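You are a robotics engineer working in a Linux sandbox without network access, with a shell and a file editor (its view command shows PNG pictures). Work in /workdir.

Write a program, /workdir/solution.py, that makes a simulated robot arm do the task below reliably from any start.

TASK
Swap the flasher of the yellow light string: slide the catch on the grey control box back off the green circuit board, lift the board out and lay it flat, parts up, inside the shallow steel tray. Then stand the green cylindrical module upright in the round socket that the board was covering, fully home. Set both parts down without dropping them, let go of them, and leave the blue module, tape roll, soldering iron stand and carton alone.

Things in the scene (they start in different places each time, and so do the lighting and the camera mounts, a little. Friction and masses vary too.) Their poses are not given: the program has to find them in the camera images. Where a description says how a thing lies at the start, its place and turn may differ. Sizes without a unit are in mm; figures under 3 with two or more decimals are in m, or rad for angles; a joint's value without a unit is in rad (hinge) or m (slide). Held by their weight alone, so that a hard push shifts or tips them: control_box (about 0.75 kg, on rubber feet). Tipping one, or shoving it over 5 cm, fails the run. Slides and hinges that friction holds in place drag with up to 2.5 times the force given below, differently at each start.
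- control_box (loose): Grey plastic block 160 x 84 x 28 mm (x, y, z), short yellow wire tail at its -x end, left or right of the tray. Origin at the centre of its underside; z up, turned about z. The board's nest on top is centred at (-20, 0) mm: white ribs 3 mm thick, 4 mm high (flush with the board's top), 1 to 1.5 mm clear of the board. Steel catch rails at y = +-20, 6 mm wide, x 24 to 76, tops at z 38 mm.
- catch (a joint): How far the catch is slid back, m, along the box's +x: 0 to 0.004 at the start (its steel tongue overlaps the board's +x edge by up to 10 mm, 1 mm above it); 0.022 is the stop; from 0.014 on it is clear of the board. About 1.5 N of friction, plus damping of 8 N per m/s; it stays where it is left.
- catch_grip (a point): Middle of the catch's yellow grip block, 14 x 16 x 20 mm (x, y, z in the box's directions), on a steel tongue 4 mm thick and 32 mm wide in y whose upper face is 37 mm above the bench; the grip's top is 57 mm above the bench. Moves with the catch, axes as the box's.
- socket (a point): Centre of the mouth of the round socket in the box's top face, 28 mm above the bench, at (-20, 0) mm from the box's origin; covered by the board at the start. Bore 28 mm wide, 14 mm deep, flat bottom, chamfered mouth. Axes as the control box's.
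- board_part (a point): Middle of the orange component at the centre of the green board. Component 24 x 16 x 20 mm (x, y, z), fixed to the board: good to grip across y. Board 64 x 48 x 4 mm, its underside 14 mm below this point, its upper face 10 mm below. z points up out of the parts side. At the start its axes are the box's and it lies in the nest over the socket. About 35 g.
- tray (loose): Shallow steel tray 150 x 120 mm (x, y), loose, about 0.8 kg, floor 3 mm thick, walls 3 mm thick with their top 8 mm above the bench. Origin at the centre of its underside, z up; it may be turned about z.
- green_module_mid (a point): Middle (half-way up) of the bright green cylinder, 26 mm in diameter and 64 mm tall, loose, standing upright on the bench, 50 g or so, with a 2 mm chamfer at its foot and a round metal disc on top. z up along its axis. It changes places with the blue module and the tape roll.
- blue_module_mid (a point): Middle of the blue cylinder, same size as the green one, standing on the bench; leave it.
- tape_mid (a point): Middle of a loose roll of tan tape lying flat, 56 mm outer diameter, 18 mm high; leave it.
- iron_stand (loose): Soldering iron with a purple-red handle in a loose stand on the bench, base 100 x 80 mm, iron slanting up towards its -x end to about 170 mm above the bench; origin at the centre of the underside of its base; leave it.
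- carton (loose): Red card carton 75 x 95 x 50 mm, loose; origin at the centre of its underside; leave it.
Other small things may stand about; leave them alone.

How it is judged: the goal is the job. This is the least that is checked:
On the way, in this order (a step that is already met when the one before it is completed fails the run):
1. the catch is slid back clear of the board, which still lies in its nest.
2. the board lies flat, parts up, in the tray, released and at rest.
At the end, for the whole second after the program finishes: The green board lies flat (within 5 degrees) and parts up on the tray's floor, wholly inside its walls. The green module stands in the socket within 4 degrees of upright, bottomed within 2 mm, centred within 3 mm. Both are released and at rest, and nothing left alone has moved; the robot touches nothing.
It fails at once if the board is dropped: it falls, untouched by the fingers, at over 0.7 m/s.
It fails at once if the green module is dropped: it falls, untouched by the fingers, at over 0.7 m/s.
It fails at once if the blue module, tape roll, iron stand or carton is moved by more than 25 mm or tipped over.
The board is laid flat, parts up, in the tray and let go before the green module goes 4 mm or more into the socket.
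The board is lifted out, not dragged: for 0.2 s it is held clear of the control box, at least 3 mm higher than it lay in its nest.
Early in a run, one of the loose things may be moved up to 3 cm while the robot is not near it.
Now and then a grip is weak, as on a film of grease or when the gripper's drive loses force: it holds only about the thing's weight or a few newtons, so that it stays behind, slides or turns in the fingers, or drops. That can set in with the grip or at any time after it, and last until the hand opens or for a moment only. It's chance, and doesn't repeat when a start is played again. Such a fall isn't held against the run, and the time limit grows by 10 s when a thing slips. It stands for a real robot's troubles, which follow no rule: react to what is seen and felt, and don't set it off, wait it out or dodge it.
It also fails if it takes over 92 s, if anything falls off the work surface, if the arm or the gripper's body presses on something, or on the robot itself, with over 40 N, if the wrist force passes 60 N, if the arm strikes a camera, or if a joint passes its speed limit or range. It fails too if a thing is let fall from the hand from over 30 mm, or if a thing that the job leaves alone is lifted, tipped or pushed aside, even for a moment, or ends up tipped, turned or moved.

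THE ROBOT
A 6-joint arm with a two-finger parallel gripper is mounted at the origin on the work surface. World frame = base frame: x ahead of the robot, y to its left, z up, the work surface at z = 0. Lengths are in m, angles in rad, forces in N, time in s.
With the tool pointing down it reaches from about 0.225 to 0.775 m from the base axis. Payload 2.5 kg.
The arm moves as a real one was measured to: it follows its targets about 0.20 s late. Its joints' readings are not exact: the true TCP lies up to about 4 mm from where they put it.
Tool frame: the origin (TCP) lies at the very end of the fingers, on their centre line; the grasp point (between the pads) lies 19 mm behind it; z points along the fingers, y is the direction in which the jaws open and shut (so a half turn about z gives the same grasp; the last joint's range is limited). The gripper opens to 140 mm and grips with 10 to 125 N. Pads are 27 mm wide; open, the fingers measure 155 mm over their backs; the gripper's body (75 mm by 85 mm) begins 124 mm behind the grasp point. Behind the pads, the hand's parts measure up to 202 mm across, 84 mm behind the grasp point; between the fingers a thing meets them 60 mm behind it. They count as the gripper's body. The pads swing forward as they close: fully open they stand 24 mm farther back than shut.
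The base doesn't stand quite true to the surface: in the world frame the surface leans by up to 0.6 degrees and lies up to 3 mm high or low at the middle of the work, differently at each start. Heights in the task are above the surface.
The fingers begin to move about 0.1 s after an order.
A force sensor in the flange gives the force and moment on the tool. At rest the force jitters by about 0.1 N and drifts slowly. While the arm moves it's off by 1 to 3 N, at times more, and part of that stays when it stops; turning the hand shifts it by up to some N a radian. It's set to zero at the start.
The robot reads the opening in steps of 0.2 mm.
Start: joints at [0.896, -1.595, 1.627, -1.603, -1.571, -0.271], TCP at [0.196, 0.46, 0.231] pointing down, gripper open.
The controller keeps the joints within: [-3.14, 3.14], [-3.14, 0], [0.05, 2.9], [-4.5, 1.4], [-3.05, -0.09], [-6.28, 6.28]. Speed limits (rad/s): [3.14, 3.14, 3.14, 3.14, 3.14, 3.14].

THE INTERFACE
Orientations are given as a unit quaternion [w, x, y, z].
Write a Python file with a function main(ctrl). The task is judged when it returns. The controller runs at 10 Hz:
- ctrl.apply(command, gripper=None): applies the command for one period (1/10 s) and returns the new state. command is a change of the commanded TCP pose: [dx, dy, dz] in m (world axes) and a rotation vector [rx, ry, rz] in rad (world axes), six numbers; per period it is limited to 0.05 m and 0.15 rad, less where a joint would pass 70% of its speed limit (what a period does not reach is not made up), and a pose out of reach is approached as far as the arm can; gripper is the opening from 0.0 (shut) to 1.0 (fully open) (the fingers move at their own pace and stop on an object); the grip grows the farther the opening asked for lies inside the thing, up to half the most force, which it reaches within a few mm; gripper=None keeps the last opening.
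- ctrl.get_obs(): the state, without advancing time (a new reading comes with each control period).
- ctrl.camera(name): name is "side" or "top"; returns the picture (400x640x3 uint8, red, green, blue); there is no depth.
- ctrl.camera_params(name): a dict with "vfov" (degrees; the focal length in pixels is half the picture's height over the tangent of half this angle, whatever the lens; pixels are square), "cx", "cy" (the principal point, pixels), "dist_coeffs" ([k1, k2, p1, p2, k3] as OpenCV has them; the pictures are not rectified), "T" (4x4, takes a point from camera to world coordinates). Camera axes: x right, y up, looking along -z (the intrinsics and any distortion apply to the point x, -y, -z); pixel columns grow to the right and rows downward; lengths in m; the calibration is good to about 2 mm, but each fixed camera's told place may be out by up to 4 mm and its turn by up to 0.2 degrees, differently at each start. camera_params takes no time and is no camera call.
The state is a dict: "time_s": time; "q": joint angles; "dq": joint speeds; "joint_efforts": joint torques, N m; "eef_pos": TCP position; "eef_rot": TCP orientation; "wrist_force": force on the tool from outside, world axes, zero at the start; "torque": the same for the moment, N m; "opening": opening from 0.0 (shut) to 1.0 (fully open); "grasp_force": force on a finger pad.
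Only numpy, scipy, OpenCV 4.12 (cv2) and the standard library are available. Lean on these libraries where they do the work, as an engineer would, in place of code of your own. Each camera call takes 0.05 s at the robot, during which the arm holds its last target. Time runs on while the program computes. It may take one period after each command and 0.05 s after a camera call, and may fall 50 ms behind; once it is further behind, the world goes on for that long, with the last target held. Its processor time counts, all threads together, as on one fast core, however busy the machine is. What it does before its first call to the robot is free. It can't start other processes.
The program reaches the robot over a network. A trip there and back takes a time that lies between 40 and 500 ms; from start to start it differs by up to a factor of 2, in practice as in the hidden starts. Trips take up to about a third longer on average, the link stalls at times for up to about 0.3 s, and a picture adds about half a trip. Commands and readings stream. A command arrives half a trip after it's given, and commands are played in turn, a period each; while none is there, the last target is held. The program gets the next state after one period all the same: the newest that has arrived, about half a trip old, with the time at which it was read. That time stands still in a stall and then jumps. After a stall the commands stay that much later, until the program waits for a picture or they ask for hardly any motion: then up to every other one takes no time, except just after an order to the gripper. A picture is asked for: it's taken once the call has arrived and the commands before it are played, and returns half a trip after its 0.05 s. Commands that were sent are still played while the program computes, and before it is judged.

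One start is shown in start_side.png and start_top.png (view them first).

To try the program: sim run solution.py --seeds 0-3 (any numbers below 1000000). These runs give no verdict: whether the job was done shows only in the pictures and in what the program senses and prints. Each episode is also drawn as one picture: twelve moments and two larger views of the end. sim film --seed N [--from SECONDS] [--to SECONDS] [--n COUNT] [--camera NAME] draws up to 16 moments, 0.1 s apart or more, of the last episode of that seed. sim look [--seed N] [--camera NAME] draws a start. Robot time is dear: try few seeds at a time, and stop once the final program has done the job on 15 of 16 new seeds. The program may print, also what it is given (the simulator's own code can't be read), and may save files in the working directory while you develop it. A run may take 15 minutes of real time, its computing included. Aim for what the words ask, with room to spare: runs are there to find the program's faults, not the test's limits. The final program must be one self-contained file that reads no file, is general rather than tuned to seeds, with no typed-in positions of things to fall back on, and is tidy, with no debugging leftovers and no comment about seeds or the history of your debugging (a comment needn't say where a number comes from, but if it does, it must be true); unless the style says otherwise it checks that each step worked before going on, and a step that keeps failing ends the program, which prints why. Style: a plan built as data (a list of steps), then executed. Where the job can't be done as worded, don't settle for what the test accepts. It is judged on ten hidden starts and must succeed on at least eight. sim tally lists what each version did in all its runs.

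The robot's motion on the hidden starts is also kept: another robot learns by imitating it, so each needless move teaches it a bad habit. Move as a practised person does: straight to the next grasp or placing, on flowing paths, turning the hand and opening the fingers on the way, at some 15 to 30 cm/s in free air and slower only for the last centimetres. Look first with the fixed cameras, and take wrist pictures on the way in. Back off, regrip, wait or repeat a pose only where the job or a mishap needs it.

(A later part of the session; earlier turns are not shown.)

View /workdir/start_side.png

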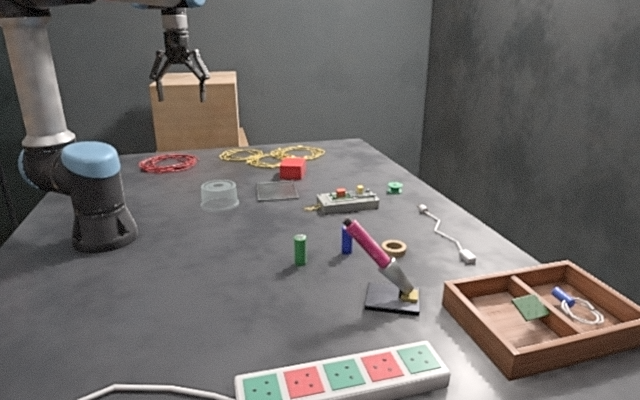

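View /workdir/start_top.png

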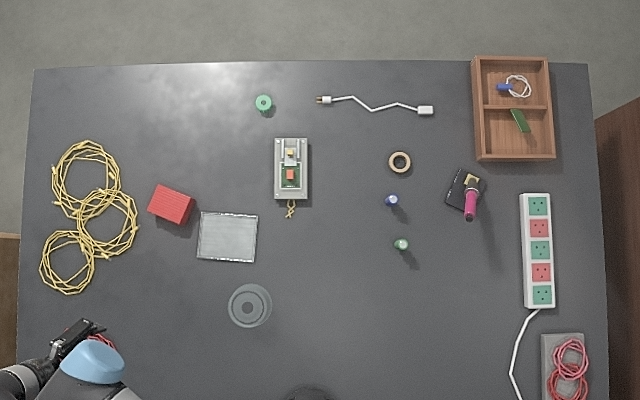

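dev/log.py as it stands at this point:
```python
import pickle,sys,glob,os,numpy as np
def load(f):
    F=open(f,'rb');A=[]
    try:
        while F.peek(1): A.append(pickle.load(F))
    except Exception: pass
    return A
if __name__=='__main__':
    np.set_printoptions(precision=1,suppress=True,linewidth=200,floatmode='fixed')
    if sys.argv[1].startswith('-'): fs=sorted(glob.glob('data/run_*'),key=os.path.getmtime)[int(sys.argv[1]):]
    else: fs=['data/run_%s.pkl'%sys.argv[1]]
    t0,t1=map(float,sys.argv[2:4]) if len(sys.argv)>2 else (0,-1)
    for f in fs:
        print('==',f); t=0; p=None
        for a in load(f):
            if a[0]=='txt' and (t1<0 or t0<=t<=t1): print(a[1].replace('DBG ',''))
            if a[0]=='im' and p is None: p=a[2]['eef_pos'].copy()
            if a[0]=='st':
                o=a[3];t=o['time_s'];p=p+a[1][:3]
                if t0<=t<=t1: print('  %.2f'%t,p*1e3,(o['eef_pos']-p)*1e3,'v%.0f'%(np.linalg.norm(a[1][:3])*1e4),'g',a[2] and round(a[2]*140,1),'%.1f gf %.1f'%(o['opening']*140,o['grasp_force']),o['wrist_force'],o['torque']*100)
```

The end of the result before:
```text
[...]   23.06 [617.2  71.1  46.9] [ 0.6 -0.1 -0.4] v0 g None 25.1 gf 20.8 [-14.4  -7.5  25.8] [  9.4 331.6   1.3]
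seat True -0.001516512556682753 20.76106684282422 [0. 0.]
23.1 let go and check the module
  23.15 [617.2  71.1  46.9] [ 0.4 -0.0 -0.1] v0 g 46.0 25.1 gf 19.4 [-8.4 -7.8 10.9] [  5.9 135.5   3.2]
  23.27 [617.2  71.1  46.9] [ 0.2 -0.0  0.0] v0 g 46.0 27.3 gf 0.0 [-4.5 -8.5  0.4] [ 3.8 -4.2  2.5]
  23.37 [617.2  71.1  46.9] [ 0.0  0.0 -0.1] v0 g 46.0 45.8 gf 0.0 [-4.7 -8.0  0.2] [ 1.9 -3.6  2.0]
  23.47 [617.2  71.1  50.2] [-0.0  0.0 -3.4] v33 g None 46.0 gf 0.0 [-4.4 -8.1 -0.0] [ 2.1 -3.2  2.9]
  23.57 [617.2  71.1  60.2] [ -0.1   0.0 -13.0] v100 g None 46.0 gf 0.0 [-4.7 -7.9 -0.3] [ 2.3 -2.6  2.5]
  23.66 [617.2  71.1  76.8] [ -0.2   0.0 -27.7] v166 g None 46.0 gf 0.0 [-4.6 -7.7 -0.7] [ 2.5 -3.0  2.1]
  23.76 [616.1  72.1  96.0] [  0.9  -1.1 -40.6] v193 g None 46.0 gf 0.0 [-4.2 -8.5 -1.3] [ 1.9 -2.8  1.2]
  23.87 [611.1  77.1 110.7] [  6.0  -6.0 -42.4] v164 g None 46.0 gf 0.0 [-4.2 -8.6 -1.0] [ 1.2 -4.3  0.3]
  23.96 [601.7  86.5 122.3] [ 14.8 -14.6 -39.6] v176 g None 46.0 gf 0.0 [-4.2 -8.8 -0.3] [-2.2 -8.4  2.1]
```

```bash
cd /workdir; sim run solution.py --seeds 24-29
```

```text
seed 24: ran (23.98 s, 0.26 s of it while the program computed)
  peaks (forces smoothed over 0.04 s; joint_speed as a share of its limit): {'wrist_N': 22.65, 'joint_speed': 0.33}
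  printed:
    Done: the board lies in the tray and the green module stands in the socket.
seed 25: ran (24.59 s, 0.33 s of it while the program computed)
  peaks (forces smoothed over 0.04 s; joint_speed as a share of its limit): {'wrist_N': 27.39, 'joint_speed': 0.18}
  printed:
    Done: the board lies in the tray and the green module stands in the socket.
seed 26: ran (28.55 s, 0.42 s of it while the program computed)
  peaks (forces smoothed over 0.04 s; joint_speed as a share of its limit): {'wrist_N': 45.64, 'joint_speed': 0.31}
  printed:
    Step 'carry the board' failed: the grip on the board went slack.
    Step 'carry the board' failed: the grip on the board went slack.
    Done: the board lies in the tray and the green module stands in the socket.
seed 27: ran (24.56 s, 0.24 s of it while the program computed)
  peaks (forces smoothed over 0.04 s; joint_speed as a share of its limit): {'wrist_N': 24.29, 'joint_speed': 0.21}
  printed:
    Done: the board lies in the tray and the green module stands in the socket.
seed 28: ran (24.04 s, 0.3 s of it while the program computed)
  peaks (forces smoothed over 0.04 s; joint_speed as a share of its limit): {'wrist_N': 20.49, 'joint_speed': 0.45}
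  printed:
    Done: the board lies in the tray and the green module stands in the socket.
seed 29: ran (26.81 s, 0.43 s of it while the program computed)
  peaks (forces smoothed over 0.04 s; joint_speed as a share of its limit): {'wrist_N': 24.98, 'joint_speed': 0.42}
  printed:
    Done: the board lies in the tray and the green module stands in the socket.
seed 24 drawn, picture: /workdir/pics/film_41_24.png
seed 25 drawn, picture: /workdir/pics/film_41_25.png
seed 26 drawn, picture: /workdir/pics/film_41_26.png
seed 27 drawn, picture: /workdir/pics/film_41_27.png
seed 28 drawn, picture: /workdir/pics/film_41_28.png
seed 29 drawn, picture: /workdir/pics/film_41_29.png
6 run
```

```bash
cd /workdir; sim run dev/dbg.py --seeds 26 | head -8; python3 dev/log.py -1 3 30 | cut -c1-135
```

View /workdir/pics/film_41_26.png

```text
seed 26: ran (24.22 s, 0.1 s of it while the program computed)
  peaks (forces smoothed over 0.04 s; joint_speed as a share of its limit): {'wrist_N': 20.19, 'joint_speed': 0.31}
  printed:
    /workdir/data/run_4411017.pkl
    Done: the board lies in the tray and the green module stands in the socket.
seed 26 drawn, picture: /workdir/pics/film_42_26.png
1 run
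== data/run_4411017.pkl
  3.06 [507.3 -60.0 113.3] [-24.4  41.4   9.6] v249 g None 36.0 gf 0.0 [-0.7  0.6  0.1] [ 6.8  3.0 -2.0]
  3.15 [519.8 -80.9 108.4] [-27.6  47.0  11.0] v249 g None 36.0 gf 0.0 [-1.2  0.7 -0.4] [ 4.3  2.3 -1.6]
  3.26 [530.1 -98.0 101.3] [-25.2  43.3  13.4] v212 g None 36.0 gf 0.0 [0.5 0.1 0.3] [-1.8 -1.0  0.6]
  3.36 [ 536.5 -108.5   91.9] [-19.9  34.5  17.6] v155 g None 36.0 gf 0.0 [ 0.2  0.1 -0.1] [-6.0 -4.9 -0.7]
  3.46 [ 539.5 -113.5   80.5] [-13.2  23.0  22.0] v128 g None 36.0 gf 0.0 [ 0.8 -1.5  0.3] [-11.2  -5.7  -0.3]
  3.56 [ 539.9 -114.2   67.7] [-6.7 11.8 25.9] v129 g None 36.0 gf 0.0 [ 0.6 -0.6 -0.5] [-11.4  -7.4  -1.0]
  3.66 [ 539.9 -114.2   60.0] [-2.8  4.9 22.7] v77 g None 36.0 gf 0.0 [-0.5 -0.3  0.0] [-7.5 -4.4 -0.9]
  3.76 [ 539.9 -114.2   54.4] [-1.1  1.9 17.6] v55 g None 36.0 gf 0.0 [ 0.1 -0.7 -0.8] [-5.5 -3.0  0.5]
  3.85 [ 539.9 -114.2   48.9] [-0.5  0.8 15.2] v55 g None 36.0 gf 0.0 [-0.4 -0.3 -0.3] [-3.0 -2.0 -0.1]
  3.96 [ 539.9 -114.2   45.9] [-0.1  0.3 10.8] v29 g None 36.0 gf 0.0 [ 0.2 -0.7 -0.4] [-2.6 -1.2 -0.4]
  4.05 [ 539.9 -114.2   45.9] [-0.1  0.1  5.8] v0 g None 36.0 gf 0.0 [ 0.3  0.2 -0.2] [-1.2 -1.0 -0.0]
  4.16 [ 539.9 -114.2   45.9] [-0.1  0.1  2.2] v0 g None 36.0 gf 0.0 [-0.1 -0.4 -0.3] [-1.5 -1.0  0.9]
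  4.24 [ 539.9 -114.2   45.9] [-0.1  0.1  0.9] v0 g None 36.0 gf 0.0 [-0.1 -0.1 -0.2] [-0.8 -1.5 -0.4]
  4.35 [ 539.9 -114.2   45.9] [-0.0  0.0  0.3] v0 g 33.5 36.0 gf 0.0 [ 0.1 -0.1  0.0] [-1.2 -0.9  0.1]
feel 36.0 0.01
  4.46 [ 539.9 -114.2   45.9] [0.0 0.1 0.1] v0 g 31.0 33.6 gf 0.0 [ 0.0 -0.2  0.0] [-1.6  0.3  0.0]
feel 33.6 0.01
  4.56 [ 539.9 -114.2   45.9] [-0.0  0.0  0.1] v0 g 28.5 31.0 gf 0.0 [ 0.1 -0.1  0.1] [-1.9 -0.1  0.2]
feel 31.0 0.02
  4.66 [ 539.9 -114.2   45.9] [-0.0  0.0  0.0] v0 g 26.0 28.7 gf 0.0 [0.1 0.1 0.0] [-1.5 -1.1  0.3]
feel 28.7 0.01
  4.75 [ 539.9 -114.2   45.9] [-0.0  0.0  0.0] v0 g 23.5 26.1 gf 0.0 [-0.1 -0.0  0.3] [-2.0 -0.3  0.1]
feel 26.1 0.03
  4.86 [ 539.9 -114.2   45.9] [-0.0  0.0  0.0] v0 g 21.0 23.5 gf 0.0 [-0.0 -0.1  0.4] [-1.1 -1.1 -0.6]
feel 23.5 0.00
  4.96 [ 539.9 -114.2   45.9] [ 0.0 -0.0  0.0] v0 g 18.5 21.1 gf 0.0 [-0.2 -0.2  0.1] [-2.7 -0.3  0.5]
feel 21.1 0.05
  5.06 [ 539.9 -114.2   45.9] [ 0.0 -0.3  0.1] v0 g 16.0 18.7 gf 1.3 [ 0.4 -2.7 -0.9] [-88.8 -21.8   0.1]
feel 18.7 2.62
  5.16 [ 540.3 -116.0   45.9] [-0.3  1.6  0.1] v19 g 18.7 16.1 gf 1.1 [ 0.3 -2.3  0.6] [-78.0 -15.5   0.5]
  5.26 [ 540.3 -116.0   45.9] [-0.2  1.3  0.0] v0 g None 18.7 gf 0.0 [-0.0 -0.0  0.0] [-0.3 -0.1  0.3]
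  5.35 [ 540.3 -116.0   45.9] [-0.1  0.6  0.0] v0 g 14.3 18.7 gf 0.0 [-0.2 -0.3 -0.4] [-0.7 -2.0  0.1]
  5.46 [ 540.3 -116.0   45.9] [-0.0  0.5  0.1] v0 g 14.3 14.9 gf 16.2 [-1.5  2.3  2.8] [75.8 42.8  4.0]
offset [ 0.0004 -0.0018]
5.5 slide the catch back
  5.55 [ 540.3 -116.0   44.6] [-0.0  0.4  1.4] v13 g None 14.9 gf 16.6 [-1.6  2.6  2.4] [89.1 41.8  4.5]
  5.64 [ 542.0 -115.7   44.6] [-1.7  0.0  1.2] v18 g None 14.9 gf 16.9 [-2.8  3.3  6.4] [112.9  82.6   3.3]
  5.75 [ 544.6 -115.2   44.6] [-3.8 -0.3  0.9] v26 g None 14.9 gf 17.4 [-5.2  4.5 12.7] [159.5 154.2   3.8]
  5.86 [ 547.1 -114.7   44.6] [-5.1 -0.6  0.9] v26 g None 14.9 gf 17.5 [-5.0  5.0 14.4] [179.2 160.3   3.0]
  5.95 [ 549.7 -114.2   44.6] [-5.9 -0.8  0.9] v26 g None 14.9 gf 17.6 [-5.4  5.4 14.5] [188.0 162.2   2.3]
  6.05 [ 552.3 -113.8   44.6] [-6.2 -0.8  0.8] v26 g None 14.9 gf 17.6 [-5.3  5.4 14.8] [194.0 164.5   2.3]
  6.16 [ 554.9 -113.3   44.6] [-6.1 -0.8  0.9] v26 g None 14.9 gf 17.6 [-5.1  5.3 14.7] [197.5 164.0   2.9]
  6.26 [ 556.6 -112.9   44.6] [-5.3 -0.6  0.9] v18 g None 14.9 gf 17.6 [-5.2  6.0 15.2] [199.6 165.7   2.3]
  6.36 [ 556.6 -112.9   44.6] [-2.9 -0.1  0.9] v0 g None 14.9 gf 17.6 [-4.9  5.7 15.4] [202.6 164.3   2.9]
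  6.46 [ 556.6 -112.9   44.6] [-1.0  0.2  0.9] v0 g None 14.9 gf 17.6 [-4.8  5.9 15.0] [203.4 159.3   2.7]
  6.56 [ 556.6 -112.9   45.9] [-0.2  0.4 -0.4] v13 g None 14.9 gf 17.6 [-4.9  5.7 15.2] [199.8 159.1   2.1]
  6.66 [ 556.6 -112.9   45.9] [ 0.1  0.4 -0.3] v0 g 36.0 14.9 gf 17.4 [-5.3  5.0 12.0] [182.8 154.0   3.8]
  6.76 [ 556.6 -112.9   45.9] [ 0.0  0.3 -0.2] v0 g 36.0 20.9 gf 0.0 [-0.9 -0.8 -0.6] [-12.1   6.5  -0.5]
  6.85 [ 556.6 -112.9   45.9] [-0.0  0.0 -0.2] v0 g 36.0 35.8 gf 0.0 [-0.2 -0.2 -0.2] [-1.5 -1.1 -0.3]
6.8 reach the board
  6.96 [ 553.5 -113.5   46.5] [ 3.1  0.6 -0.6] v32 g 36.0 36.0 gf 0.0 [-0.2 -0.4 -0.1] [-1.3 -0.6 -0.3]
  7.05 [ 544.1 -115.3   48.1] [12.0  2.3 -2.1] v96 g None 36.0 gf 0.0 [ 0.3 -0.3 -0.0] [-0.9 -4.5  1.2]
  7.16 [ 528.5 -118.3   50.6] [24.7  4.7 -4.2] v161 g None 36.0 gf 0.0 [ 0.7 -0.4 -0.0] [-0.4 -8.4  1.2]
  7.26 [ 508.8 -122.0   50.9] [37.3  7.0 -3.2] v201 g None 36.0 gf 0.0 [ 0.8 -0.1 -0.3] [  1.9 -11.8   0.5]
  7.36 [ 494.5 -124.7   46.1] [39.2  7.2  3.4] v153 g None 36.0 gf 0.0 [0.9 0.1 0.1] [ 0.7 -9.1  1.6]
  7.46 [ 486.2 -126.3   41.5] [31.9  5.7  8.4] v96 g None 36.0 gf 0.0 [-0.2 -0.5  0.5] [-3.4 -0.2  0.4]
  7.56 [ 483.4 -126.8   39.9] [20.4  3.5  7.5] v32 g None 36.0 gf 0.0 [-0.9 -0.8  0.2] [-2.9  4.8  1.5]
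7.6 check the catch
catch_shift 0.0033 -0.0006 0.98 0.0184 0.96
box_shift -0.0001 0.85
7.7 grip the board
standing 0.94
t=7.8 tray [0.6228 0.1733 1.4336] 1.0 module [ 0.3949 -0.2122  0.    ] False
  7.92 [ 483.4 -126.8   39.9] [0.9 0.2 0.4] v0 g None 36.0 gf 0.0 [ 0.1  0.1 -0.2] [-0.9 -0.2  1.2]
  8.03 [ 483.4 -126.8   39.9] [0.3 0.1 0.2] v0 g 30.0 36.0 gf 0.0 [ 0.2 -0.4 -0.4] [-0.9 -1.6  1.5]
  8.12 [ 483.4 -126.8   39.9] [0.1 0.0 0.1] v0 g 24.0 30.6 gf 0.0 [ 0.2 -0.2 -0.3] [-1.4 -2.1  2.1]
  8.22 [ 483.4 -126.8   39.9] [0.0 0.1 0.0] v0 g 18.0 24.7 gf 0.0 [ 0.4 -0.1 -0.2] [-1.3 -1.8  0.8]
  8.32 [ 483.4 -126.8   39.9] [ 0.0 -0.0  0.0] v0 g 14.3 18.7 gf 0.0 [ 0.4 -0.1 -0.1] [-1.3 -1.8  1.6]
  8.43 [ 483.4 -126.8   39.9] [ 0.1 -0.0  0.1] v0 g 14.3 14.9 gf 16.7 [-0.2 -0.0  1.6] [4.0 9.4 2.0]
8.4 carry the board
  8.53 [ 483.4 -126.8   40.9] [ 0.0 -0.0 -0.9] v10 g None 14.9 gf 17.3 [ 0.0 -0.1  1.1] [-0.4  1.4  0.8]
  8.62 [ 483.4 -126.8   42.8] [-0.0  0.0 -2.7] v19 g None 14.9 gf 17.2 [-0.1 -0.3 -0.7] [-0.9 -0.9  0.9]
  8.72 [ 483.4 -126.8   44.7] [-0.1 -0.0 -3.8] v19 g None 14.9 gf 17.2 [-0.3 -0.3 -0.5] [-2.0 -2.4  1.0]
  8.82 [ 483.4 -126.8   47.2] [-0.1  0.0 -4.9] v25 g None 14.9 gf 17.2 [-0.0 -0.4 -1.0] [-2.0 -2.3  0.6]
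  8.92 [ 483.4 -126.8   55.0] [ -0.1   0.0 -11.0] v78 g None 14.9 gf 17.2 [-0.1 -0.6 -1.2] [-0.8 -2.0  0.3]
  9.03 [ 483.4 -126.8   69.2] [ -0.1   0.1 -21.6] v142 g None 14.9 gf 17.2 [-0.4 -0.1 -1.2] [-1.2 -2.9  0.7]
  9.12 [ 484.8 -123.8   81.9] [ -1.5  -2.9 -27.8] v130 g None 14.9 gf 17.2 [-0.6 -0.2 -1.5] [-0.8 -0.8  0.1]
  9.22 [ 488.7 -115.5   90.6] [ -5.0 -10.7 -26.0] v126 g None 14.9 gf 17.2 [-0.1 -0.2 -1.2] [-5.0  0.2  1.1]
  9.32 [ 495.7 -100.5   95.8] [-10.5 -23.0 -20.0] v174 g None 14.9 gf 17.2 [-0.6 -1.5 -0.7] [-7.6  2.7  1.5]
  9.43 [505.8 -79.0  96.9] [-16.8 -36.8 -11.1] v239 g None 14.9 gf 17.2 [-0.9 -1.7 -0.4] [-12.5   4.3   0.4]
  9.53 [516.9 -55.3  96.9] [-21.6 -47.4  -4.9] v261 g None 14.9 gf 17.2 [-1.2 -0.8  0.1] [-12.1   2.8   1.1]
  9.62 [528.0 -31.7  96.9] [-23.9 -52.8  -1.9] v261 g None 14.9 gf 17.2 [-0.4 -1.4 -0.3] [-8.7  0.5  0.9]
  9.72 [539.1  -8.1  96.9] [-25.7 -56.9  -0.7] v261 g None 14.9 gf 17.2 [-0.9 -0.4 -0.1] [-4.7 -0.5  0.8]
  9.82 [550.1  15.6  96.9] [-26.1 -57.9  -0.2] v261 g None 14.9 gf 17.2 [-0.6 -0.8 -0.2] [-2.9 -1.7  1.6]
  9.91 [561.2  39.2  96.9] [-27.2 -60.2   0.0] v261 g None 14.9 gf 17.2 [ 0.1 -0.4 -1.1] [-1.7 -2.7  0.5]
  10.02 [572.3  62.8  96.9] [-26.3 -58.4   0.1] v261 g None 14.9 gf 17.2 [ 0.1 -0.6 -0.5] [-2.1 -0.3  0.6]
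  10.12 [583.4  86.5  96.9] [-26.3 -58.4   0.2] v261 g None 14.9 gf 17.2 [ 0.3 -0.8 -0.0] [-2.0 -1.2  1.7]
  10.22 [594.4 110.1  96.9] [-25.4 -56.5   0.2] v261 g None 14.9 gf 17.2 [ 0.2 -1.3 -1.2] [-1.3 -1.0  1.5]
  10.32 [605.3 133.3  96.9] [-26.1 -58.0   0.3] v256 g None 14.9 gf 17.2 [ 0.4 -1.2 -0.9] [-0.7 -2.1  1.6]
  10.43 [613.7 151.2  93.6] [-22.5 -50.5   3.6] v201 g None 14.9 gf 17.2 [ 0.3 -1.1 -0.4] [ 0.5 -2.6  1.4]
  10.53 [619.1 162.8  85.9] [-17.6 -39.8  10.6] v149 g None 14.9 gf 17.2 [-0.3 -0.5  0.3] [ 6.3 -5.4  2.3]
  10.62 [622.3 169.5  74.0] [-12.8 -29.2  19.8] v140 g None 14.9 gf 17.2 [-0.3 -0.0 -0.0] [ 8.3 -5.1  1.9]
  10.72 [623.2 171.5  56.7] [ -7.4 -17.0  30.8] v175 g None 14.9 gf 17.2 [-0.6  0.1 -0.1] [ 9.1 -5.8  1.5]
  10.82 [623.2 171.5  41.5] [-3.0 -7.3 34.3] v152 g None 14.9 gf 17.2 [-0.1  0.2  0.1] [ 8.6 -5.3  0.7]
  10.92 [623.2 171.5  32.9] [-1.2 -3.1 29.9] v86 g None 14.9 gf 17.2 [-0.7 -0.2  0.4] [ 4.6 -2.7  0.3]
  11.02 [623.2 171.5  29.5] [-0.5 -1.2 19.6] v34 g None 14.9 gf 17.2 [-0.6  0.3 -0.6] [ 1.3 -0.9 -0.6]
  11.12 [623.2 171.5  26.6] [-0.2 -0.4 11.8] v29 g None 14.9 gf 17.2 [-0.2 -0.2 -1.1] [-0.2 -1.2  0.7]
  11.22 [623.2 171.5  23.7] [-0.1 -0.1  9.1] v29 g None 14.9 gf 17.2 [-0.4 -0.3 -1.0] [-0.7 -0.9  1.2]
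  11.32 [623.2 171.5  21.4] [-0.1 -0.0  6.9] v23 g None 14.9 gf 17.2 [-0.3 -0.6 -1.0] [-1.0 -1.2  2.4]
11.3 lay the board in the tray
  11.41 [623.2 171.5  20.2] [-0.1 -0.0  5.3] v12 g None 14.9 gf 17.2 [-0.5 -0.8 -0.7] [-0.8 -0.7  1.3]
  11.53 [623.2 171.5  19.4] [-0.1 -0.0  3.2] v8 g None 14.9 gf 17.2 [-0.1 -0.5 -0.5] [-1.4 -1.6  2.0]
  11.62 [623.2 171.5  18.6] [-0.1  0.0  2.4] v8 g None 14.9 gf 17.2 [-0.3 -0.4 -0.3] [-1.7 -0.5  1.0]
  11.71 [623.2 171.5  17.8] [-0.1 -0.0  2.2] v8 g None 14.9 gf 17.2 [-0.4 -0.4 -0.2] [-1.4 -0.3  1.1]
  11.82 [623.2 171.5  17.0] [-0.0 -0.0  1.9] v8 g None 14.9 gf 17.2 [-0.3 -0.4 -0.4] [-1.4 -0.9  1.6]
  11.86 [623.2 171.5  16.2] [-0.0 -0.0  2.4] v8 g None 14.9 gf 17.2 [-0.4 -0.5 -0.3] [-1.6 -1.2  1.4]
  11.86 [623.2 171.5  16.2] [-0.0 -0.0  2.4] v0 g None 14.9 gf 17.2 [-0.4 -0.5 -0.3] [-1.6 -1.2  1.4]
  12.12 [623.2 171.5  16.2] [-0.1  0.0  0.4] v0 g None 14.9 gf 17.2 [-0.3 -0.4 -0.6] [-0.9 -0.8  0.5]
  12.22 [623.2 171.5  15.4] [-0.1  0.0  0.9] v8 g None 14.9 gf 17.2 [-0.4 -0.3 -0.4] [-1.2 -1.2  1.7]
  12.32 [623.2 171.5  14.6] [-0.1  0.0  1.4] v8 g None 14.9 gf 17.2 [-0.4 -0.4 -0.7] [-0.8 -1.3 -0.1]
  12.43 [623.2 171.5  13.8] [-0.0  0.0  1.7] v8 g None 14.9 gf 17.2 [-0.1 -0.5 -0.6] [-0.8 -0.1  2.3]
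  12.51 [623.2 171.5  13.0] [-0.0 -0.0  1.9] v8 g None 14.9 gf 17.2 [-0.1 -0.5 -0.4] [-0.4 -0.6  1.3]
  12.62 [623.2 171.5  12.2] [ 0.0 -0.0  2.0] v8 g None 14.9 gf 17.6 [-1.3 -0.8  4.7] [-0.9 27.1  1.4]
  12.72 [623.2 171.5  14.0] [0.4 0.1 0.0] v18 g None 14.9 gf 18.2 [-2.7 -0.7 12.0] [-1.1 74.2 -0.7]
  12.82 [623.2 171.5  14.0] [0.6 0.1 0.1] v0 g None 14.9 gf 18.0 [-1.5 -0.5  9.2] [ 2.6 35.2  1.5]
  12.93 [623.2 171.5  14.0] [0.5 0.1 0.1] v0 g None 14.9 gf 17.5 [ 0.3 -0.3  3.6] [ 10.5 -21.0   1.1]
lay -0.0008716558596687761 17.504101395606995
  13.03 [623.2 171.5  14.0] [0.3 0.0 0.2] v0 g 46.0 14.9 gf 17.4 [ 0.1 -0.4  2.6] [  7.7 -17.3   0.9]
standing 0.95
t=13.2 tray [0.6112 0.163  1.7056] 0.36 module [ 0.3947 -0.2116  0.    ] True
bore [0. 0.]
openbox [-0.0003  0.0005  0.0016] 0.9239201
  13.25 [623.2 171.5  14.0] [-0.0  0.0 -0.0] v0 g 46.0 46.0 gf 0.0 [-0.1 -0.4  0.3] [-1.2 -0.5  2.1]
13.2 reach the module
yaw 0.17453292519943295 0.023301868299202267 0.023052967986037412
  13.35 [623.2 171.5  17.4] [ 0.0  0.0 -3.4] v34 g 46.0 46.0 gf 0.0 [-0.4 -0.4  0.2] [-1.2 -0.3  1.5]
  13.45 [623.2 171.5  27.6] [ -0.1  -0.0 -12.8] v102 g None 46.0 gf 0.0 [-0.4 -0.6 -0.5] [-2.0 -1.2  1.1]
  13.55 [623.2 171.5  44.6] [ -0.2   0.0 -25.8] v170 g None 46.0 gf 0.0 [-0.2 -0.1 -0.3] [-1.0 -2.7  0.6]
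  13.65 [623.0 171.2  67.2] [  0.0   0.3 -39.2] v226 g None 46.0 gf 0.0 [-0.7 -0.6 -1.7] [-0.2 -2.5  1.2]
  13.75 [620.6 167.2  84.9] [  2.5   4.1 -41.8] v183 g None 46.0 gf 0.0 [ 0.1 -0.3 -0.8] [ 0.8 -4.5  1.4]
  13.84 [615.8 159.0  96.5] [  7.1  11.4 -36.5] v150 g None 46.0 gf 0.0 [-0.0 -0.1 -0.0] [ 4.3 -6.1 -0.2]
  13.94 [608.2 146.2 103.3] [ 12.7  20.6 -26.4] v163 g None 46.0 gf 0.0 [ 0.0  0.5 -0.2] [ 6.8 -6.5  0.3]
  14.05 [597.1 127.4 104.9] [ 19.1  31.4 -14.2] v219 g None 46.0 gf 0.0 [-0.2  0.5 -0.1] [ 7.9 -7.0  1.2]
  14.14 [583.6 104.6 104.9] [26.2 43.2 -6.6] v265 g None 46.0 gf 0.0 [-0.1  0.4  0.4] [ 8.3 -6.7  0.9]
  14.25 [570.0  81.7 104.9] [29.0 47.7 -2.2] v266 g None 46.0 gf 0.0 [ 0.4  1.5 -0.5] [ 5.3 -5.9 -0.3]
  14.34 [556.4  58.8 104.9] [31.6 51.8 -0.6] v266 g None 46.0 gf 0.0 [ 0.5  0.2 -0.5] [ 1.4 -3.8  1.3]
  14.45 [542.8  35.9 104.9] [31.3 50.8  0.1] v266 g None 46.0 gf 0.0 [-1.1 -0.6  0.9] [ 1.6 -2.8  1.4]
  14.54 [529.2  13.0 104.9] [32.6 53.0  0.3] v266 g None 46.0 gf 0.0 [-0.1 -0.5 -0.1] [-1.2 -2.9  1.1]
  14.64 [515.7  -9.9 104.9] [32.7 53.0  0.4] v266 g None 46.0 gf 0.0 [-0.8 -0.4  0.0] [-1.2 -1.7  0.6]
  14.75 [502.1 -32.9 104.9] [31.6 51.2  0.3] v266 g None 46.0 gf 0.0 [-0.0  0.1  0.4] [-7.4 -0.5 -0.0]
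  14.85 [488.5 -55.8 104.9] [32.1 52.1  0.4] v266 g None 46.0 gf 0.0 [-0.3 -0.9 -0.4] [ 0.0 -3.0  0.3]
  14.95 [474.9 -78.7 104.9] [32.5 52.7  0.3] v266 g None 46.0 gf 0.0 [-0.0 -0.8 -0.1] [ 0.0 -2.4 -0.1]
  15.05 [ 461.4 -101.6  104.9] [32.6 52.9  0.3] v266 g None 46.0 gf 0.0 [-0.0 -0.5 -0.3] [-1.5 -1.6  0.5]
  15.15 [ 447.8 -124.5  104.9] [32.7 53.0  0.3] v266 g None 46.0 gf 0.0 [-0.5  0.1  0.9] [-1.0 -1.6 -1.5]
  15.25 [ 434.2 -147.4  104.9] [32.8 53.1  0.2] v266 g None 46.0 gf 0.0 [-0.2 -0.0 -0.4] [-1.0 -0.6 -0.5]
  15.34 [ 420.6 -170.3  104.9] [33.9 55.1  0.2] v266 g None 46.0 gf 0.0 [-0.1 -0.4 -0.6] [-1.1 -2.5 -0.4]
  15.45 [ 408.9 -190.0  103.2] [30.9 50.0  1.9] v230 g None 46.0 gf 0.0 [ 0.6 -0.0  0.8] [-3.5  0.4 -0.4]
  15.54 [ 401.2 -203.1   96.7] [26.6 42.8  8.0] v165 g None 46.0 gf 0.0 [ 0.0 -0.9  0.8] [-4.8 -0.5 -0.3]
  15.64 [ 396.7 -210.6   86.1] [19.3 30.7 16.6] v138 g None 46.0 gf 0.0 [-0.5 -1.0  0.5] [-8.6  3.6  0.3]
  15.75 [ 395.1 -213.4   72.9] [11.3 17.5 24.1] v136 g None 46.0 gf 0.0 [-0.2 -1.1  0.4] [-11.2   4.5   0.3]
  15.85 [ 395.0 -213.5   63.7] [ 5.5  8.1 24.3] v92 g None 46.0 gf 0.0 [-1.1 -0.5  0.3] [-11.2   3.5  -0.1]
  15.95 [ 395.0 -213.5   54.8] [ 2.3  3.2 22.6] v89 g None 46.0 gf 0.0 [-0.3 -0.6  0.1] [-6.4  1.7 -0.2]
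  16.04 [ 395.0 -213.5   45.9] [ 1.0  1.2 22.4] v89 g None 46.0 gf 0.0 [ 0.2 -0.0  0.2] [-4.7  0.4  1.4]
  16.14 [ 395.0 -213.5   37.4] [ 0.5  0.3 21.6] v85 g None 46.0 gf 0.0 [-0.2 -0.3 -0.0] [-2.9  0.0  0.3]
  16.25 [ 395.0 -213.5   33.9] [ 0.2  0.1 15.3] v34 g None 46.0 gf 0.0 [-0.0 -0.7  0.3] [-3.6 -1.5  0.1]
16.2 check the board
bore [0. 0.]
openbox [ 0.      0.     -0.0061] 0.8118402
board [ 0.0009 -0.004   1.5646]
16.4 grip the module
  16.48 [ 395.0 -213.5   33.9] [-0.0  0.0  2.5] v0 g None 46.0 gf 0.0 [ 0.1 -0.2 -0.1] [-2.5 -1.3 -0.2]
  16.54 [ 395.0 -213.5   33.9] [-0.0  0.1  1.3] v0 g None 46.0 gf 0.0 [-0.3 -0.3 -0.1] [-2.5 -0.5  0.7]
  16.68 [ 395.0 -213.5   33.9] [-0.0  0.0  0.3] v0 g 40.0 46.0 gf 0.0 [-0.5  0.1  0.3] [-2.8 -1.4  0.6]
  16.78 [ 395.0 -213.5   33.9] [-0.0  0.0  0.1] v0 g 34.0 40.2 gf 0.0 [-0.4 -0.0 -0.0] [-1.8 -0.7 -1.2]
  16.88 [ 395.0 -213.5   33.9] [-0.0 -0.0  0.0] v0 g 28.0 34.2 gf 0.0 [-0.2 -0.2  0.0] [-1.7 -1.1 -0.9]
  16.98 [ 395.0 -213.5   33.9] [-0.0 -0.0  0.1] v0 g 24.3 28.3 gf 0.0 [ 0.2 -0.4  0.3] [-5.2 -3.9 -0.9]
  17.08 [ 395.0 -213.5   33.9] [ 0.0 -0.0  0.1] v0 g 24.3 24.9 gf 15.8 [-0.5  0.1  2.0] [ 9.4 10.7 -0.5]
17.1 carry the module
  17.18 [ 395.0 -213.5   37.3] [ 0.0 -0.0 -3.3] v33 g None 24.9 gf 16.4 [-0.2 -0.1  1.7] [2.2 4.5 0.6]
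  17.28 [ 395.0 -213.5   47.3] [ -0.1   0.1 -12.6] v100 g None 24.9 gf 16.3 [ 0.0 -0.2 -1.1] [-2.0 -1.3 -0.3]
  17.38 [ 395.0 -213.5   63.9] [ -0.2   0.2 -25.7] v167 g None 24.9 gf 16.3 [ 0.3 -0.2 -1.5] [-1.4 -2.9  1.4]
  17.48 [ 395.4 -213.1   85.3] [ -0.5  -0.3 -38.6] v214 g None 24.9 gf 16.3 [-0.2 -0.2 -1.6] [-1.3 -2.1  0.8]
  17.58 [ 399.1 -209.5  101.3] [ -3.8  -4.0 -40.4] v168 g None 24.9 gf 16.3 [-0.9 -0.5 -2.4] [-2.3  0.0 -0.4]
  17.68 [ 406.2 -202.5  111.8] [ -9.9 -10.4 -35.2] v145 g None 24.9 gf 16.3 [-0.5 -0.7 -1.3] [-4.9  2.3  0.8]
  17.78 [ 417.3 -191.4  117.8] [-17.6 -18.3 -24.1] v168 g None 24.9 gf 16.3 [-0.6 -1.1 -1.0] [-8.1  5.2 -0.7]
  17.88 [ 433.6 -175.4  118.9] [-28.2 -28.8 -14.3] v229 g None 24.9 gf 16.3 [-0.5 -1.0 -0.7] [-8.5  5.5  1.5]
  17.98 [ 452.2 -156.9  118.9] [-37.1 -37.6  -6.4] v262 g None 24.9 gf 16.3 [-1.7 -0.3 -0.8] [-10.1   7.0   0.7]
  18.08 [ 467.7 -141.6  116.5] [-37.4 -38.1   0.2] v218 g None 24.9 gf 16.3 [-0.8 -0.2  0.1] [-5.8  3.4 -0.4]
  18.18 [ 477.5 -131.9  110.0] [-32.5 -33.4   7.6] v153 g None 24.9 gf 16.3 [-0.4  0.3 -0.3] [-0.8 -2.7 -1.2]
  18.28 [ 482.3 -127.2  100.4] [-21.3 -22.2  15.4] v118 g None 24.9 gf 16.3 [-0.2 -1.1  0.2] [ 5.7 -8.6  0.8]
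  18.38 [ 483.1 -126.4   87.1] [-12.1 -12.8  24.0] v134 g None 24.9 gf 16.3 [ 0.3  0.4 -0.2] [ 6.9 -9.4  0.1]
  18.48 [ 483.1 -126.4   78.0] [-4.9 -5.3 23.9] v91 g None 24.9 gf 16.3 [-0.1  0.1 -0.3] [ 6.0 -9.9  0.9]
  18.57 [ 483.1 -126.4   74.4] [-2.0 -2.3 17.9] v35 g None 24.9 gf 16.3 [-0.2 -0.0 -1.2] [ 1.6 -6.1  0.3]
  18.68 [ 483.1 -126.4   71.5] [-0.8 -0.7 11.3] v29 g None 24.9 gf 16.3 [-0.3 -0.0 -1.3] [ 0.1 -2.0  0.8]
  18.77 [ 483.1 -126.4   68.6] [-0.3 -0.3  9.0] v29 g None 24.9 gf 16.3 [-0.1 -0.2 -0.6] [-2.6 -0.5  0.1]
  18.88 [ 483.1 -126.4   66.2] [-0.1 -0.1  7.0] v24 g None 24.9 gf 16.3 [ 0.1 -0.5 -0.6] [-2.2 -1.0 -0.3]
18.9 seat the module
  18.98 [ 483.1 -126.4   65.0] [-0.1  0.0  5.2] v12 g None 24.9 gf 16.3 [-0.3 -0.0 -0.7] [-2.6  0.6  0.5]
  19.08 [ 483.1 -126.4   63.8] [-0.1  0.0  3.7] v12 g None 24.9 gf 16.3 [-0.1 -0.3 -0.6] [-1.6 -0.6 -0.2]
  19.18 [ 483.1 -126.4   62.6] [-0.1  0.1  3.1] v12 g None 24.9 gf 16.3 [ 0.1 -0.3 -0.8] [-0.9 -0.3  0.3]
  19.27 [ 483.1 -126.4   61.4] [-0.0  0.1  3.0] v12 g None 24.9 gf 16.3 [-0.4 -0.5 -0.5] [-3.3 -0.0 -0.6]
  19.38 [ 483.1 -126.4   60.2] [-0.0  0.0  2.8] v12 g None 24.9 gf 16.3 [-0.4 -0.4 -0.5] [-2.9 -0.4 -0.3]
  19.48 [ 483.1 -126.4   59.0] [-0.0  0.0  2.8] v12 g None 24.9 gf 16.3 [-0.4 -0.2 -0.9] [-1.9 -1.1 -0.7]
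  19.58 [ 483.1 -126.4   57.8] [-0.0  0.0  2.8] v12 g None 24.9 gf 16.3 [-0.5 -0.1 -0.3] [-1.4 -0.6  0.3]
  19.68 [ 483.1 -126.4   56.6] [-0.1  0.0  2.8] v12 g None 24.9 gf 16.3 [-0.3 -0.2 -0.5] [-3.0 -0.9  0.1]
  19.78 [ 483.1 -126.4   55.4] [-0.1  0.0  2.8] v12 g None 24.9 gf 16.3 [-0.1 -0.7 -0.6] [-2.7 -0.2  1.2]
  19.88 [ 483.1 -126.4   54.2] [-0.0  0.0  2.8] v12 g None 24.9 gf 16.3 [ 0.1 -0.6 -0.7] [-2.4 -1.9  0.3]
  19.98 [ 483.1 -126.4   53.0] [-0.1  0.0  2.8] v12 g None 24.9 gf 16.3 [ 0.1 -0.5 -0.6] [-2.7 -1.1  1.8]
  20.07 [ 483.1 -126.4   52.2] [-0.1  0.0  2.5] v8 g None 24.9 gf 16.3 [-0.1 -0.4 -0.2] [-2.2 -1.7  1.2]
  20.18 [ 483.1 -126.4   51.4] [-0.0  0.0  2.2] v8 g None 24.9 gf 16.3 [ 0.1 -0.1 -0.1] [-1.9 -0.0  1.2]
  20.27 [ 483.1 -126.4   50.6] [-0.1  0.0  2.0] v8 g None 24.9 gf 16.3 [-0.2 -0.5 -0.6] [-2.1 -0.5  0.2]
  20.38 [ 483.1 -126.4   49.8] [-0.1  0.1  1.9] v8 g None 24.9 gf 16.3 [ 0.1 -0.4 -0.3] [-1.4 -1.1  1.0]
  20.48 [ 483.1 -126.4   49.0] [-0.1  0.0  1.9] v8 g None 24.9 gf 16.3 [-0.2 -0.1 -0.6] [-1.2  0.0 -0.3]
  20.57 [ 483.1 -126.4   48.2] [-0.0  0.0  1.9] v8 g None 24.9 gf 16.3 [-0.3  0.1 -0.6] [-2.7 -1.4 -0.4]
  20.68 [ 483.1 -126.4   47.4] [-0.1  0.1  1.8] v8 g None 24.9 gf 16.3 [-0.2 -0.4 -0.7] [-0.9 -0.6  0.9]
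  20.77 [ 483.1 -126.4   46.6] [-0.0  0.0  1.9] v8 g None 24.9 gf 16.3 [-0.2 -0.3 -0.7] [-2.6 -1.2  1.4]
  20.88 [ 483.1 -126.4   45.8] [ 0.2 -0.0  2.2] v8 g None 24.9 gf 17.1 [-1.9  0.8  9.3] [34.2 55.3  0.6]
  20.98 [ 483.1 -126.4   47.9] [ 0.6 -0.3  0.0] v20 g None 24.9 gf 18.1 [-3.9  1.8 20.0] [ 75.5 122.1   1.7]
  21.08 [ 483.1 -126.4   47.9] [ 0.7 -0.4  0.1] v0 g None 24.9 gf 17.7 [-3.0  1.0 15.2] [48.0 86.4  1.3]
  21.18 [ 483.1 -126.4   47.9] [ 0.5 -0.3  0.2] v0 g None 24.9 gf 16.9 [-0.2 -0.3  6.7] [-10.0  -6.3   0.2]
seat True 4.402008865869722e-05 16.88468632288277 [0. 0.]
21.2 let go and check the module
  21.27 [ 483.1 -126.4   47.9] [ 0.4 -0.2  0.2] v0 g 46.0 24.9 gf 16.7 [ 0.6 -0.5  3.6] [-19.6 -28.1   0.7]
  21.38 [ 483.1 -126.4   47.9] [ 0.1 -0.1  0.1] v0 g 46.0 34.8 gf 0.0 [-0.2  0.0 -0.0] [-0.2  0.2  0.0]
  21.48 [ 483.1 -126.4   47.9] [ 0.0 -0.0 -0.0] v0 g 46.0 46.0 gf 0.0 [-0.3 -0.2  0.1] [-1.1 -0.2 -0.0]
  21.57 [ 483.1 -126.4   51.1] [ 0.0  0.0 -3.2] v32 g None 46.0 gf 0.0 [-0.3 -0.3  0.1] [-1.3 -1.9  1.2]
  21.68 [ 483.1 -126.4   60.7] [ -0.1   0.1 -12.1] v96 g None 46.0 gf 0.0 [ 0.0 -0.3 -0.5] [-1.8 -2.4  1.1]
  21.78 [ 483.1 -126.4   76.7] [ -0.1   0.1 -24.7] v160 g None 46.0 gf 0.0 [-0.1 -0.4 -1.1] [-0.4 -3.5 -0.3]
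  21.88 [ 481.9 -126.9   95.7] [  1.1   0.6 -36.4] v191 g None 46.0 gf 0.0 [ 0.2  0.0 -0.9] [-0.8 -2.9 -0.0]
  21.98 [ 475.7 -129.4  111.0] [  7.2   2.9 -38.8] v167 g None 46.0 gf 0.0 [ 0.0  0.4 -0.6] [ 0.5 -4.6  0.2]
  22.08 [ 463.8 -134.4  123.6] [ 17.5   6.9 -34.3] v180 g None 46.0 gf 0.0 [ 0.6 -0.2 -0.4] [  1.3 -10.0   1.0]
  22.18 [ 444.9 -142.2  133.7] [ 30.9  12.3 -29.1] v228 g None 46.0 gf 0.0 [ 0.7  0.6 -0.2] [  3.7 -12.8   1.6]
  22.28 [ 425.2 -150.3  140.8] [ 39.8  15.9 -22.8] v224 g None 46.0 gf 0.0 [0.2 0.1 0.3] [  3.3 -11.9   2.6]
  22.38 [ 411.2 -156.2  145.9] [ 38.3  15.1 -17.0] v160 g None 46.0 gf 0.0 [0.5 0.5 0.0] [-0.5 -4.7  0.8]
  22.48 [ 402.8 -159.6  148.9] [ 29.9  11.6 -11.7] v96 g None 46.0 gf 0.0 [-0.8 -0.5  1.3] [-3.8  3.7  0.9]
  22.57 [ 400.0 -160.8  149.9] [19.6  7.4 -7.2] v32 g None 46.0 gf 0.0 [-0.8 -0.4 -0.5] [-3.6  6.0  1.6]
  22.68 [ 400.0 -160.8  149.9] [ 9.5  3.5 -3.3] v0 g None 46.0 gf 0.0 [-1.0 -0.2 -0.3] [-5.1  6.3  0.4]
  22.77 [ 400.0 -160.8  149.9] [ 3.9  1.3 -1.2] v0 g None 46.0 gf 0.0 [-0.6 -0.6  0.0] [-2.8  4.5  1.8]
bore [ 0.034 -0.016]
openbox [-0.0001 -0.      0.0058] 0.79592603
final [-0.      0.0003] 0.9458312328118289
Done: the board lies in the tray and the green module stands in the socket.
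```

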